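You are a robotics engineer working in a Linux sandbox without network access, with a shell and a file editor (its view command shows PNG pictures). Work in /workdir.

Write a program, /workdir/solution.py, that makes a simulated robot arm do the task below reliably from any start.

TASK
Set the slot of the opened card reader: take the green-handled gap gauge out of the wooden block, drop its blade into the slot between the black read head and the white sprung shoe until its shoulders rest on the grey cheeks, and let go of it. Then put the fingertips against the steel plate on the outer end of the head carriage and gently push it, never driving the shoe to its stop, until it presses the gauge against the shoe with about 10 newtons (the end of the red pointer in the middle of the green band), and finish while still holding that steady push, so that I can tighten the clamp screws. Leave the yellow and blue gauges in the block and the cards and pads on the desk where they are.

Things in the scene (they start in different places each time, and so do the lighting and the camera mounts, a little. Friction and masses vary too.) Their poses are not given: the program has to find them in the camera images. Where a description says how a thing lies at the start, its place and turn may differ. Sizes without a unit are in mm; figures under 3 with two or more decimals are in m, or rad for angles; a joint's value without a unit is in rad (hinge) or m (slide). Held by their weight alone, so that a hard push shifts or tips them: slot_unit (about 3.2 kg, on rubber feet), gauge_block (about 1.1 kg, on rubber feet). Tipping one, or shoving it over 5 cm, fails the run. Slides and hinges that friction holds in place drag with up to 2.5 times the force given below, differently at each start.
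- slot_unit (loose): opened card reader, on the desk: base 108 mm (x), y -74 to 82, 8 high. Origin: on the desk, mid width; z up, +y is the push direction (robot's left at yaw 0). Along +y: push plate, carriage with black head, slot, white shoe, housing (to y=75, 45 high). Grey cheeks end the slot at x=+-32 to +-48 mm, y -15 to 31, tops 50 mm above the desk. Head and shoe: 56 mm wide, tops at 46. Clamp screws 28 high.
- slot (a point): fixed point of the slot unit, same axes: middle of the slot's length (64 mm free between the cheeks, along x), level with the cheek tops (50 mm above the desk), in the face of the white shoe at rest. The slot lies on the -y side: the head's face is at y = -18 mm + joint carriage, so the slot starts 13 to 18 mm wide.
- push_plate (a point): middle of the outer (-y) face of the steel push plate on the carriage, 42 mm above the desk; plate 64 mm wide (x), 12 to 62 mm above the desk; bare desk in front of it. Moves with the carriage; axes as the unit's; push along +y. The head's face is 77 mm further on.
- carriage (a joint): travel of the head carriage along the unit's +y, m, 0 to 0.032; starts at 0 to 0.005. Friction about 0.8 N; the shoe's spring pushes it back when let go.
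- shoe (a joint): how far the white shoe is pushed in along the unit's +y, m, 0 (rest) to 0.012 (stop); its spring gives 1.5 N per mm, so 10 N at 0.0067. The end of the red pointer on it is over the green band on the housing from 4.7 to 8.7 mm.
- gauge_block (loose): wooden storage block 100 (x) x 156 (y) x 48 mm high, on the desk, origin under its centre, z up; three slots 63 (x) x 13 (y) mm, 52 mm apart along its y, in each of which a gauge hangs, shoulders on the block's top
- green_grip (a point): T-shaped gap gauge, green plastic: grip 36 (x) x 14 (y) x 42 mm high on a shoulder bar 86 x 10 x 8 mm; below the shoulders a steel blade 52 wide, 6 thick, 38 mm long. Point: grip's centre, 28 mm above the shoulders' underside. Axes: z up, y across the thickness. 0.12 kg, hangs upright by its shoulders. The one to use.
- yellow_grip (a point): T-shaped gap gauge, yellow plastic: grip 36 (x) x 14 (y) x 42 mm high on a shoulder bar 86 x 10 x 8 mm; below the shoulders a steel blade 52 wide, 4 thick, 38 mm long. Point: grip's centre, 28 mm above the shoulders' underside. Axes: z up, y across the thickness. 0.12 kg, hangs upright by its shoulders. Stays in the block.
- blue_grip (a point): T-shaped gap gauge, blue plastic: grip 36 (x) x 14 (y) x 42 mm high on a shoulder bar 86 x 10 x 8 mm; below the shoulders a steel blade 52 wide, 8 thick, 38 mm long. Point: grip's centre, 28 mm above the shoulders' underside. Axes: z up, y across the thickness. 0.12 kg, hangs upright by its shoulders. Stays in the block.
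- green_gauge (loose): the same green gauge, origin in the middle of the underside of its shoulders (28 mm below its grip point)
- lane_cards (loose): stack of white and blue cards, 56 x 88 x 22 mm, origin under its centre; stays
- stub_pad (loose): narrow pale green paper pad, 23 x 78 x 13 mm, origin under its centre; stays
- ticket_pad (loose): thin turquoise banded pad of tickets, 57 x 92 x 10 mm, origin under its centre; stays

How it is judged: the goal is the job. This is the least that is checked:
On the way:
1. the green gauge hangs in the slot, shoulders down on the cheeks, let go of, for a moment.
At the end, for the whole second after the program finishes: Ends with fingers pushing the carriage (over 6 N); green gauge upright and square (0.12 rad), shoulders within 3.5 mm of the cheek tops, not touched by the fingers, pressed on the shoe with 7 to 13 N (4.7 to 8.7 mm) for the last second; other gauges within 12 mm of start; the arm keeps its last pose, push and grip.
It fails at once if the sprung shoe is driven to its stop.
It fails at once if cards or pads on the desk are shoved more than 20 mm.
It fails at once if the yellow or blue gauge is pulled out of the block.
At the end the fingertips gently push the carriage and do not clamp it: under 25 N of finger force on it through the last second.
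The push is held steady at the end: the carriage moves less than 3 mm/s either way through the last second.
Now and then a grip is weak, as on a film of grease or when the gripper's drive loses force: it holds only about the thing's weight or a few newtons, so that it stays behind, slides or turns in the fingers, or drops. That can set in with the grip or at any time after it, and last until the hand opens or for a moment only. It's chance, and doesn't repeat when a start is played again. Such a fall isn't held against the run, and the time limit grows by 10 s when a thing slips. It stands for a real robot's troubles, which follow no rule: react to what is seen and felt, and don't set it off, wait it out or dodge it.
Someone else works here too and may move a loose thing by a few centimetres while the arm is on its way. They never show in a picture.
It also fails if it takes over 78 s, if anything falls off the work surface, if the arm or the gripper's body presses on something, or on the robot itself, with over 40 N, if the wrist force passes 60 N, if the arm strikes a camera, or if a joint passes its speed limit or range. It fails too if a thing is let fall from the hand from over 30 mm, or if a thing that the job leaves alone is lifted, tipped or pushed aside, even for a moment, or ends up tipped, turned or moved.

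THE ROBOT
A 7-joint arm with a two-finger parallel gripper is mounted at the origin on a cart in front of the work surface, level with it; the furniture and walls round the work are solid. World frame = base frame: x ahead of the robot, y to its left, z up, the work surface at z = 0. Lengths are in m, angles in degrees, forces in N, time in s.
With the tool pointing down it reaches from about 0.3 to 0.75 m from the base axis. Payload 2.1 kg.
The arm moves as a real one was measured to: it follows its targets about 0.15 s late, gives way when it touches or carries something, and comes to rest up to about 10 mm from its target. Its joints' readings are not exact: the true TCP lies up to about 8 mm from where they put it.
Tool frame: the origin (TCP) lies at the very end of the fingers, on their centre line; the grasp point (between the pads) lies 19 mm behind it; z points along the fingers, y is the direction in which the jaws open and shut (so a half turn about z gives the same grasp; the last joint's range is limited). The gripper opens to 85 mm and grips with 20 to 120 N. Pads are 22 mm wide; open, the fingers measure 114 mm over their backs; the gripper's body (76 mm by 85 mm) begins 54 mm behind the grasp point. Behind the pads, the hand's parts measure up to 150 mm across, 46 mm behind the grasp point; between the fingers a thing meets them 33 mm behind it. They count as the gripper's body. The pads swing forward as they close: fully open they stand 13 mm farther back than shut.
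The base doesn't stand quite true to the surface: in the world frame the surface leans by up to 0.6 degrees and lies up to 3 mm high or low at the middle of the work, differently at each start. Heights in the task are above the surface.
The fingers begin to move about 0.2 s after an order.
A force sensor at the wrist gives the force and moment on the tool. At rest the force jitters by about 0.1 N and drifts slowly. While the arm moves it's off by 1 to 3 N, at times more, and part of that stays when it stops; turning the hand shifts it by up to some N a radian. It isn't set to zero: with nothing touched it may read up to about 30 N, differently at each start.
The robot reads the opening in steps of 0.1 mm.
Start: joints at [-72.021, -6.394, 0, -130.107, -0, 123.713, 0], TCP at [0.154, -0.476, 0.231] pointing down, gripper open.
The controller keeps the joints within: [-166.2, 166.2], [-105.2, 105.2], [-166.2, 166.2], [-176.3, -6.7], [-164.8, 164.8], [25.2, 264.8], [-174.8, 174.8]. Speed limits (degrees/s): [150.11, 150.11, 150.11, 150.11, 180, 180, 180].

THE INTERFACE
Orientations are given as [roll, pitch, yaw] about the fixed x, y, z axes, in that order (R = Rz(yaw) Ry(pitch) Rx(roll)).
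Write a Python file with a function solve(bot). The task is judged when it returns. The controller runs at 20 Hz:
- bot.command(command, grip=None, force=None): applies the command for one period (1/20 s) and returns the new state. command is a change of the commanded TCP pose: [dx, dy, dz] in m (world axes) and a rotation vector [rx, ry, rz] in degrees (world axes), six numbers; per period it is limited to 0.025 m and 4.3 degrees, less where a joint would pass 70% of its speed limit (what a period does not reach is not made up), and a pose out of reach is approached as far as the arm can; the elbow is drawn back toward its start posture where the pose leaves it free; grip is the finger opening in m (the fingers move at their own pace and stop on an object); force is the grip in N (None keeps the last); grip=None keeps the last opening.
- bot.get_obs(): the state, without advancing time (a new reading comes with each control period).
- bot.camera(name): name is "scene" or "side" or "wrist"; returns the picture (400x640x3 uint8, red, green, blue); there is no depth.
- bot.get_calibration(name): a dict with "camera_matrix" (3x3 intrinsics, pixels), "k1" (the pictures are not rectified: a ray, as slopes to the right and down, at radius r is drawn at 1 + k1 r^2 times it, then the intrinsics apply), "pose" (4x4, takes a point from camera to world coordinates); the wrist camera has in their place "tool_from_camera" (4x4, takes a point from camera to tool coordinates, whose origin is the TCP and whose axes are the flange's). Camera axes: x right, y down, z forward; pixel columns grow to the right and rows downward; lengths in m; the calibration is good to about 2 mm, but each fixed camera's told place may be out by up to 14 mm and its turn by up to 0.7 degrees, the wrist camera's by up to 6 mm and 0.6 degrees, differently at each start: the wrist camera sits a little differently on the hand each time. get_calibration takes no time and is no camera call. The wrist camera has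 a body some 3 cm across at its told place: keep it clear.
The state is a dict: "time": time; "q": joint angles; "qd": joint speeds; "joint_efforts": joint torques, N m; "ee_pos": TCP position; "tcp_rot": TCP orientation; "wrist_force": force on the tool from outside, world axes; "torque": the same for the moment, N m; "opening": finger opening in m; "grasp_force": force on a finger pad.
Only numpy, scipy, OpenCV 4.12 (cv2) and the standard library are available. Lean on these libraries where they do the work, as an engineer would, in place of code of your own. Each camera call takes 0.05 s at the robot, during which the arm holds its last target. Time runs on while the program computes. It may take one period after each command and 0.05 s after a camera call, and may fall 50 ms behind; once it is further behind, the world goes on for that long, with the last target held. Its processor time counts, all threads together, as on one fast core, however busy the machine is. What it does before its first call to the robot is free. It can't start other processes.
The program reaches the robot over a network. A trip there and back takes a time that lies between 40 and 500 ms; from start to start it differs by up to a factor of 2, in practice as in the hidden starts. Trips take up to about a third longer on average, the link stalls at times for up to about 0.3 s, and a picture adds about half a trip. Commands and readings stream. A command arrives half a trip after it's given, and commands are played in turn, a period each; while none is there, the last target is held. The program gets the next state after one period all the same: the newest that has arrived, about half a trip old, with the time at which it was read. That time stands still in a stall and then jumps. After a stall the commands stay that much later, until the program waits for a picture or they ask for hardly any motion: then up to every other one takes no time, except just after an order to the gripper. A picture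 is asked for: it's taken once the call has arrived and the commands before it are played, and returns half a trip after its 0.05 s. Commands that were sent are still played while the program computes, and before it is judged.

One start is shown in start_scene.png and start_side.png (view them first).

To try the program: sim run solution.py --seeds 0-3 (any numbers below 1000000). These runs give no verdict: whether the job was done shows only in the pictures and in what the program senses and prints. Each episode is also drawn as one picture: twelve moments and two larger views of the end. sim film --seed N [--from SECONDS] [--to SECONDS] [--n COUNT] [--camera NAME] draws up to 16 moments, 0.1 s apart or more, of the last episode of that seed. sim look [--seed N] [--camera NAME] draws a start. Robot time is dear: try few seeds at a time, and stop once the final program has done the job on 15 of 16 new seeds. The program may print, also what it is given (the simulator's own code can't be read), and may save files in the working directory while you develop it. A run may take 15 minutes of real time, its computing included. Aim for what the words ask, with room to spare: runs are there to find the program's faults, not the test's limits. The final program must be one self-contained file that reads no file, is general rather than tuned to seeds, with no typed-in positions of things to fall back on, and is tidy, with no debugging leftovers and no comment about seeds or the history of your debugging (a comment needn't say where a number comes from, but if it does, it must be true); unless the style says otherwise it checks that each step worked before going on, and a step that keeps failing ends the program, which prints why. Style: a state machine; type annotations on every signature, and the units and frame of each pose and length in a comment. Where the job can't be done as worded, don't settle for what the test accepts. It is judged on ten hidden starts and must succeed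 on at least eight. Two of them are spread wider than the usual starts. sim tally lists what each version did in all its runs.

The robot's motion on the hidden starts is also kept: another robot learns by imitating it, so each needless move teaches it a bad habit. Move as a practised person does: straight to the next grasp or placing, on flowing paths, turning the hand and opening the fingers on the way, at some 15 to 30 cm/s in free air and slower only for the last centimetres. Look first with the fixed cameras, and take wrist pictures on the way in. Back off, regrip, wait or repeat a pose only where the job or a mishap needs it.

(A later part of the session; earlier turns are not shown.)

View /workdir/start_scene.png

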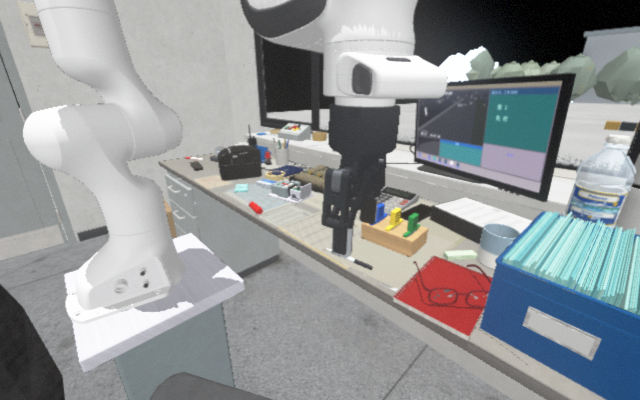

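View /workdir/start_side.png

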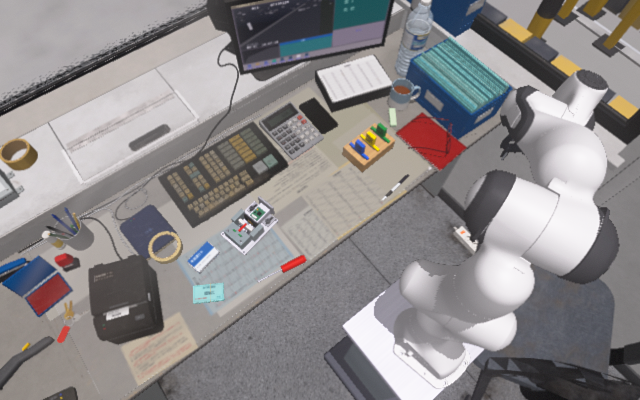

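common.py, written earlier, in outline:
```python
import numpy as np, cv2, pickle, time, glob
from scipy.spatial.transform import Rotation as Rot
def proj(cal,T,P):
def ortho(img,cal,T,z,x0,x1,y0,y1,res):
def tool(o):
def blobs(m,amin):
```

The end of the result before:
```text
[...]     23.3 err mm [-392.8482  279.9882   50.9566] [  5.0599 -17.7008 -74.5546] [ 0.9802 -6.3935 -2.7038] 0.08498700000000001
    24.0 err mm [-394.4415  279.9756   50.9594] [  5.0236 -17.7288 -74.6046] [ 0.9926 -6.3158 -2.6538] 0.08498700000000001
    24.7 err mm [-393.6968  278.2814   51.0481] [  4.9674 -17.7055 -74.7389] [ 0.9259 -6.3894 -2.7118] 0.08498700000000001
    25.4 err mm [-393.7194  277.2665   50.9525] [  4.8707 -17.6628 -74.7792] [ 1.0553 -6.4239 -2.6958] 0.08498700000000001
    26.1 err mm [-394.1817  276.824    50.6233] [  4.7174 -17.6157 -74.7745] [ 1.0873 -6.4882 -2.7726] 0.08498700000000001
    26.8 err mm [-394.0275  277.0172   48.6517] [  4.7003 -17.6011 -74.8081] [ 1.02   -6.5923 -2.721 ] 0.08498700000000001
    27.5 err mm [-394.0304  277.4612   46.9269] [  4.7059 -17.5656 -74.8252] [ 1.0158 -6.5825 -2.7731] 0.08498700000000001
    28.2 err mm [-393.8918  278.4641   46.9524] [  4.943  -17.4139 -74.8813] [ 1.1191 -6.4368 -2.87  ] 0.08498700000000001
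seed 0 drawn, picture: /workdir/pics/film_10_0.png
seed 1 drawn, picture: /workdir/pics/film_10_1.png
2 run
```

```bash
cd /workdir; python3 - <<'E'
from common import *
for k,f in enumerate(sorted(glob.glob('d/s_*'))):
    cal,pics,log=pickle.load(open(f,'rb'))
    P=[p for p in pics if p[0]=='wrist'][:9]
    for p in P: print(p[1],p[2]['time'],p[3]['time'],p[2]['ee_pos'],p[3]['ee_pos'])
    cv2.imwrite(f'{"ab"[k]}.png',np.vstack([np.hstack([p[4][...,::-1] for p in P[i:i+3]]) for i in (0,3,6)]))
    print([round(l[2]['time'],3) for l in log[:70]])
E
```

View /workdir/a.png

View /workdir/b.png

```text
start 0.0 0.0917 [ 0.1542 -0.4752  0.2312] [ 0.1543 -0.4752  0.2313]
moving 1.7083 1.825 [ 0.3863 -0.3516  0.2173] [ 0.4236 -0.3325  0.2147]
moving 2.325 2.4417 [ 0.5282 -0.2857  0.2072] [ 0.5509 -0.2755  0.2036]
b1 3.5417 3.65 [ 0.5862 -0.268   0.1992] [ 0.586  -0.2687  0.1991]
b2 5.25 5.3667 [ 0.5818 -0.2686  0.1292] [ 0.5819 -0.2686  0.129 ]
moving 6.3667 6.4833 [ 0.57   -0.1401  0.1491] [ 0.5615 -0.0975  0.1572]
moving 6.9833 7.1 [0.5358 0.036  0.1801] [0.5291 0.0691 0.1873]
u1 8.2 8.3167 [0.5183 0.1151 0.1959] [0.5183 0.115  0.1959]
u2 9.9167 10.0333 [0.5088 0.1164 0.1087] [0.5088 0.1163 0.1086]
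[0.258, 0.308, 0.358, 0.408, 0.458, 0.508, 0.558, 0.608, 0.658, 0.708, 0.758, 0.808, 0.858, 0.908, 0.958, 1.008, 1.058, 1.108, 1.158, 1.208, 1.258, 1.308, 1.358, 1.408, 1.458, 1.508, 1.558, 1.608, 1.658, 1.708, 1.875, 1.925, 1.975, 2.025, 2.075, 2.125, 2.175, 2.225, 2.275, 2.325, 2.492, 2.542, 2.592, 2.642, 2.692, 2.742, 2.792, 2.842, 2.892, 2.942, 2.992, 3.042, 3.092, 3.142, 3.192, 3.242, 3.292, 3.342, 3.392, 3.442, 3.492, 3.542, 3.7, 3.75, 3.8, 3.85, 3.9, 3.95, 4.0, 4.05]
start 0.0 0.1167 [ 0.1542 -0.4752  0.2313] [ 0.1542 -0.4753  0.2312]
moving 1.7667 1.9167 [ 0.3266 -0.3055  0.213 ] [ 0.3596 -0.2694  0.2119]
moving 2.4167 2.5667 [ 0.4238 -0.1991  0.2069] [ 0.4459 -0.176   0.2046]
b1 3.6667 3.8167 [ 0.4726 -0.1551  0.2009] [ 0.4726 -0.1552  0.201 ]
b2 5.4167 5.5667 [ 0.4744 -0.1558  0.13  ] [ 0.4744 -0.1558  0.13  ]
moving 6.5667 6.7167 [ 0.4928 -0.0494  0.1457] [ 0.494  -0.0006  0.156 ]
moving 7.2167 7.3667 [0.4935 0.1128 0.1816] [0.4913 0.153  0.193 ]
u1 8.4667 8.6167 [0.4953 0.1984 0.1995] [0.4953 0.1982 0.1995]
u2 10.2167 10.3917 [0.4918 0.1968 0.1089] [0.492  0.1965 0.1088]
[0.317, 0.367, 0.417, 0.467, 0.517, 0.567, 0.617, 0.667, 0.717, 0.767, 0.817, 0.867, 0.917, 0.967, 1.017, 1.067, 1.117, 1.167, 1.217, 1.267, 1.317, 1.367, 1.417, 1.467, 1.517, 1.567, 1.617, 1.667, 1.717, 1.767, 1.967, 2.017, 2.067, 2.117, 2.167, 2.217, 2.267, 2.317, 2.367, 2.417, 2.617, 2.667, 2.717, 2.767, 2.817, 2.867, 2.917, 2.967, 3.017, 3.067, 3.117, 3.167, 3.217, 3.267, 3.317, 3.367, 3.417, 3.467, 3.517, 3.567, 3.617, 3.667, 3.867, 3.917, 3.967, 4.017, 4.067, 4.117, 4.167, 4.217]
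```

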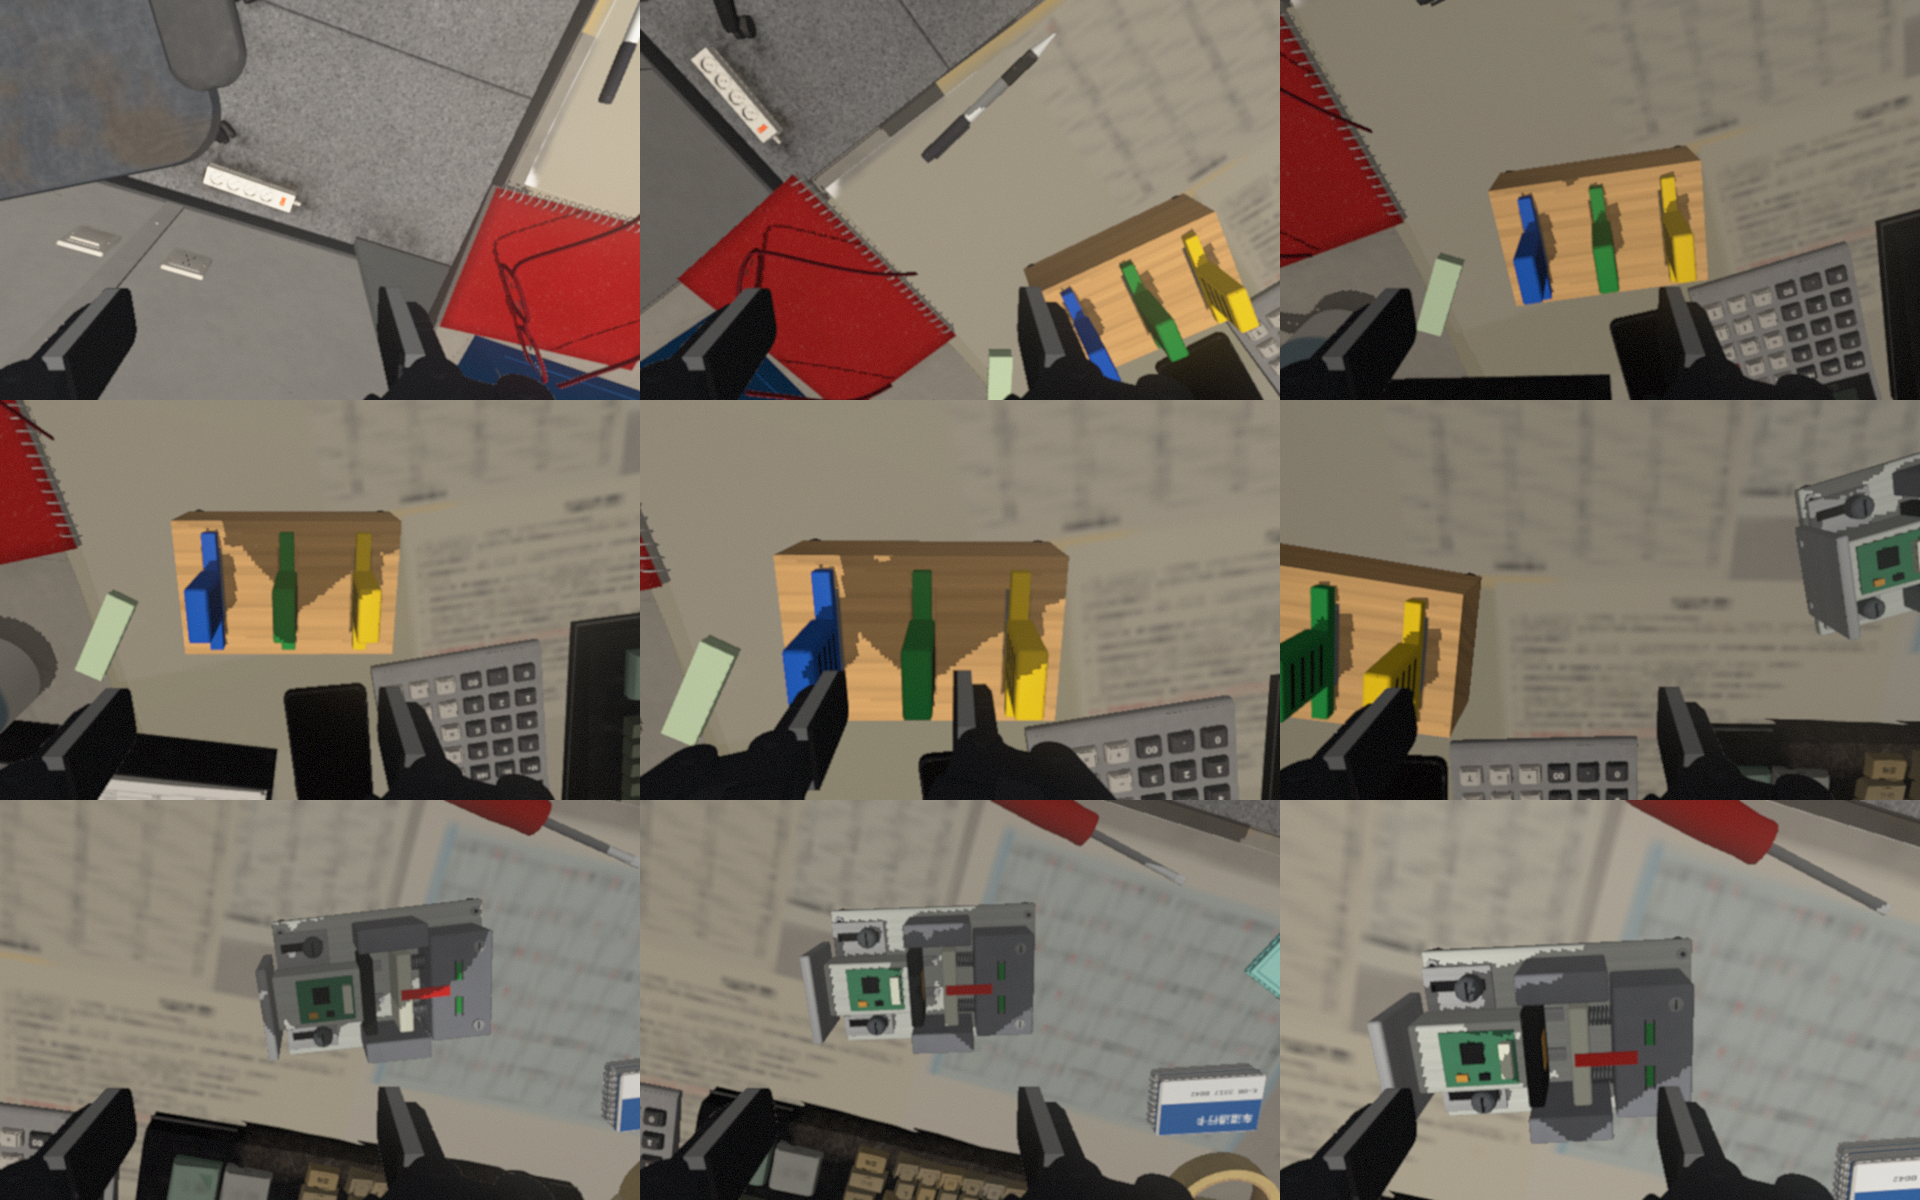

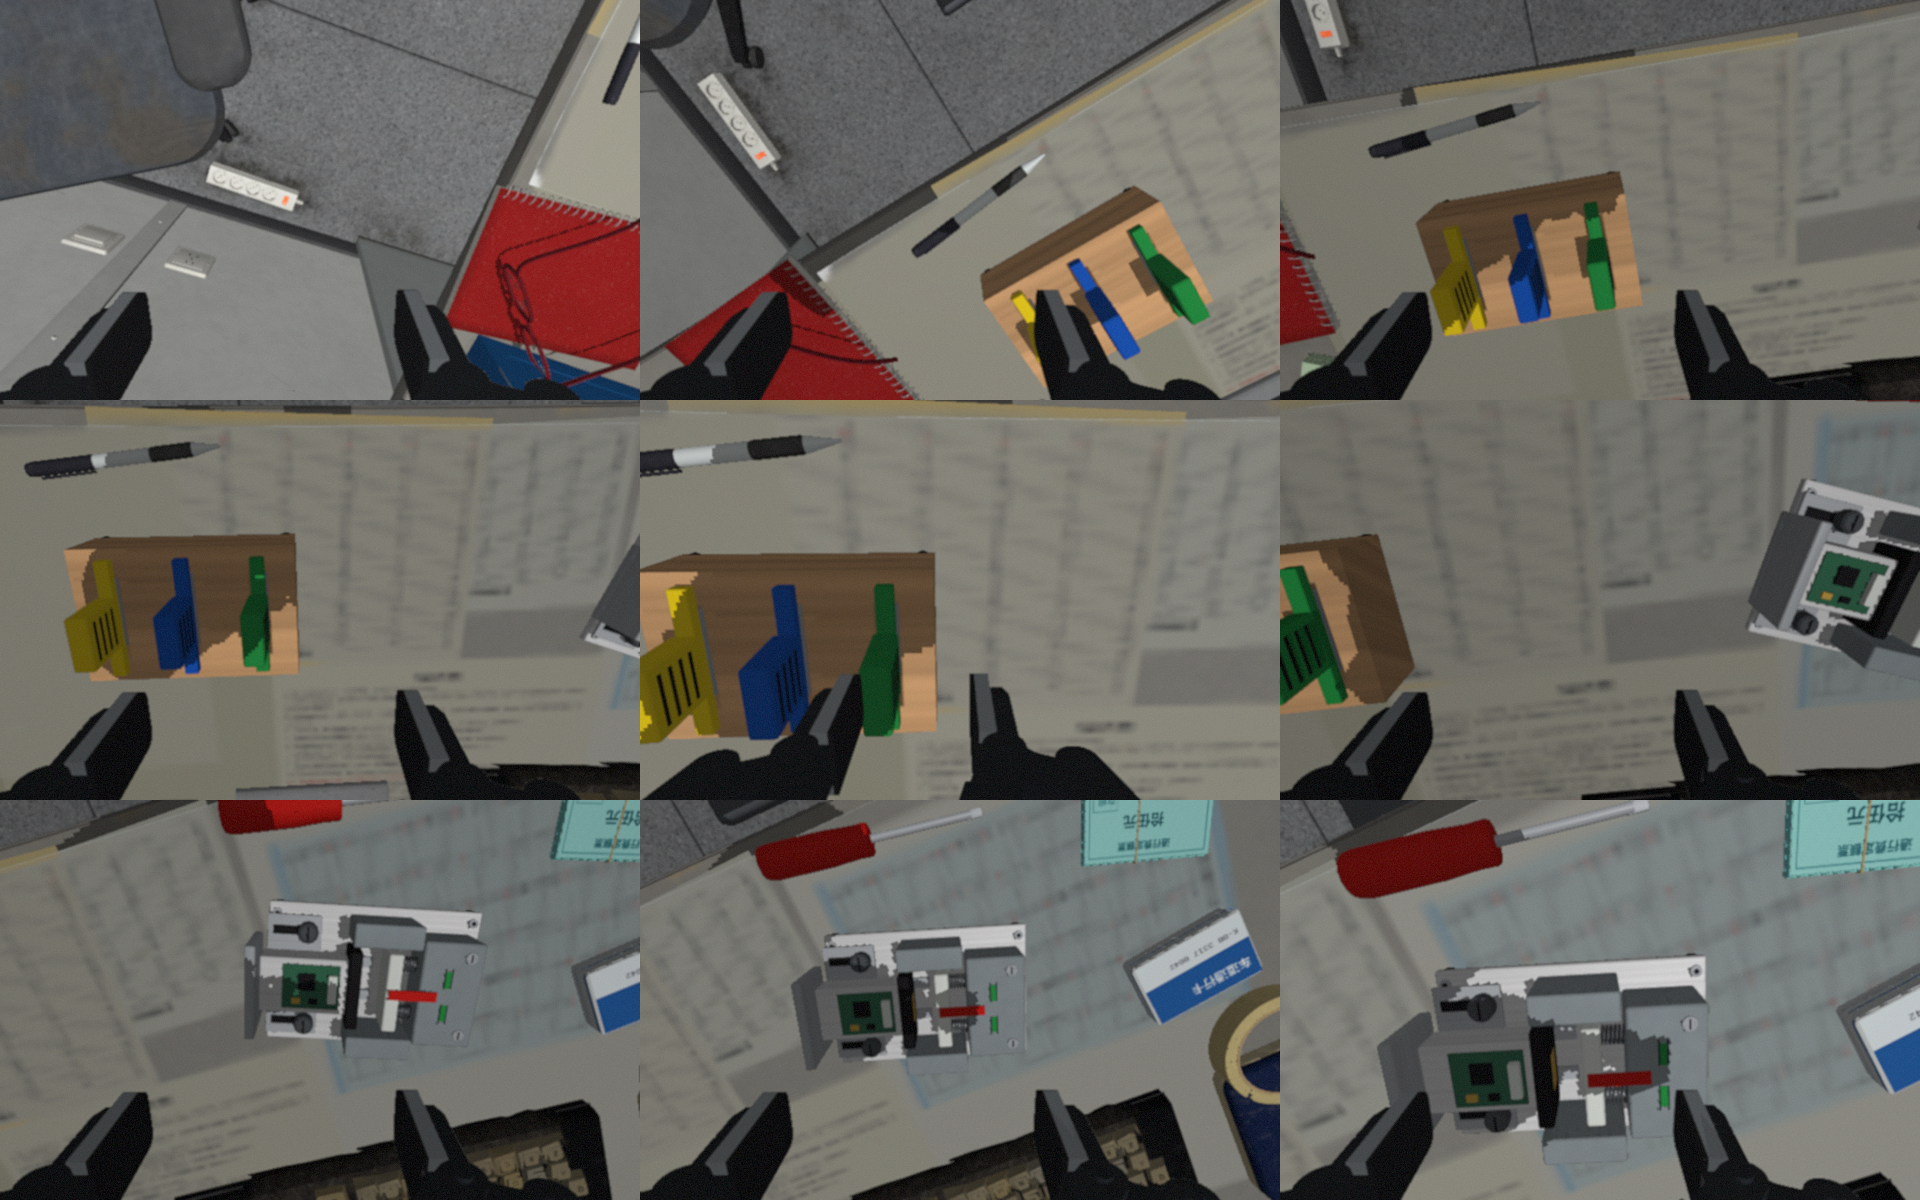

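```bash
cd /workdir; python3 - <<'E'
from common import *
D=[pickle.load(open(f,'rb')) for f in sorted(glob.glob('d/s_*'))]
def g(k,t): return [p for p in D[k][1] if p[1]==t][0][4][...,::-1]
gam=lambda a:(255*(a/255.)**.7).astype(np.uint8)
z=lambda a,s:cv2.resize(gam(a),None,fx=s,fy=s,interpolation=cv2.INTER_CUBIC)
cv2.imwrite('a.png',np.vstack([z(g(0,'u2')[130:350,70:450],4),z(g(1,'u2')[150:370,70:450],4)]))
cv2.imwrite('b.png',np.vstack([np.hstack([z(g(k,t),1.5) for k in (0,1)]) for t in ('u3','u4')]))
cv2.imwrite('c.png',np.vstack([z(g(0,'b2')[240:400,80:480],4),z(g(1,'b1')[240:400,40:440],4)]))
E
```

View /workdir/a.png

View /workdir/b.png

View /workdir/c.png

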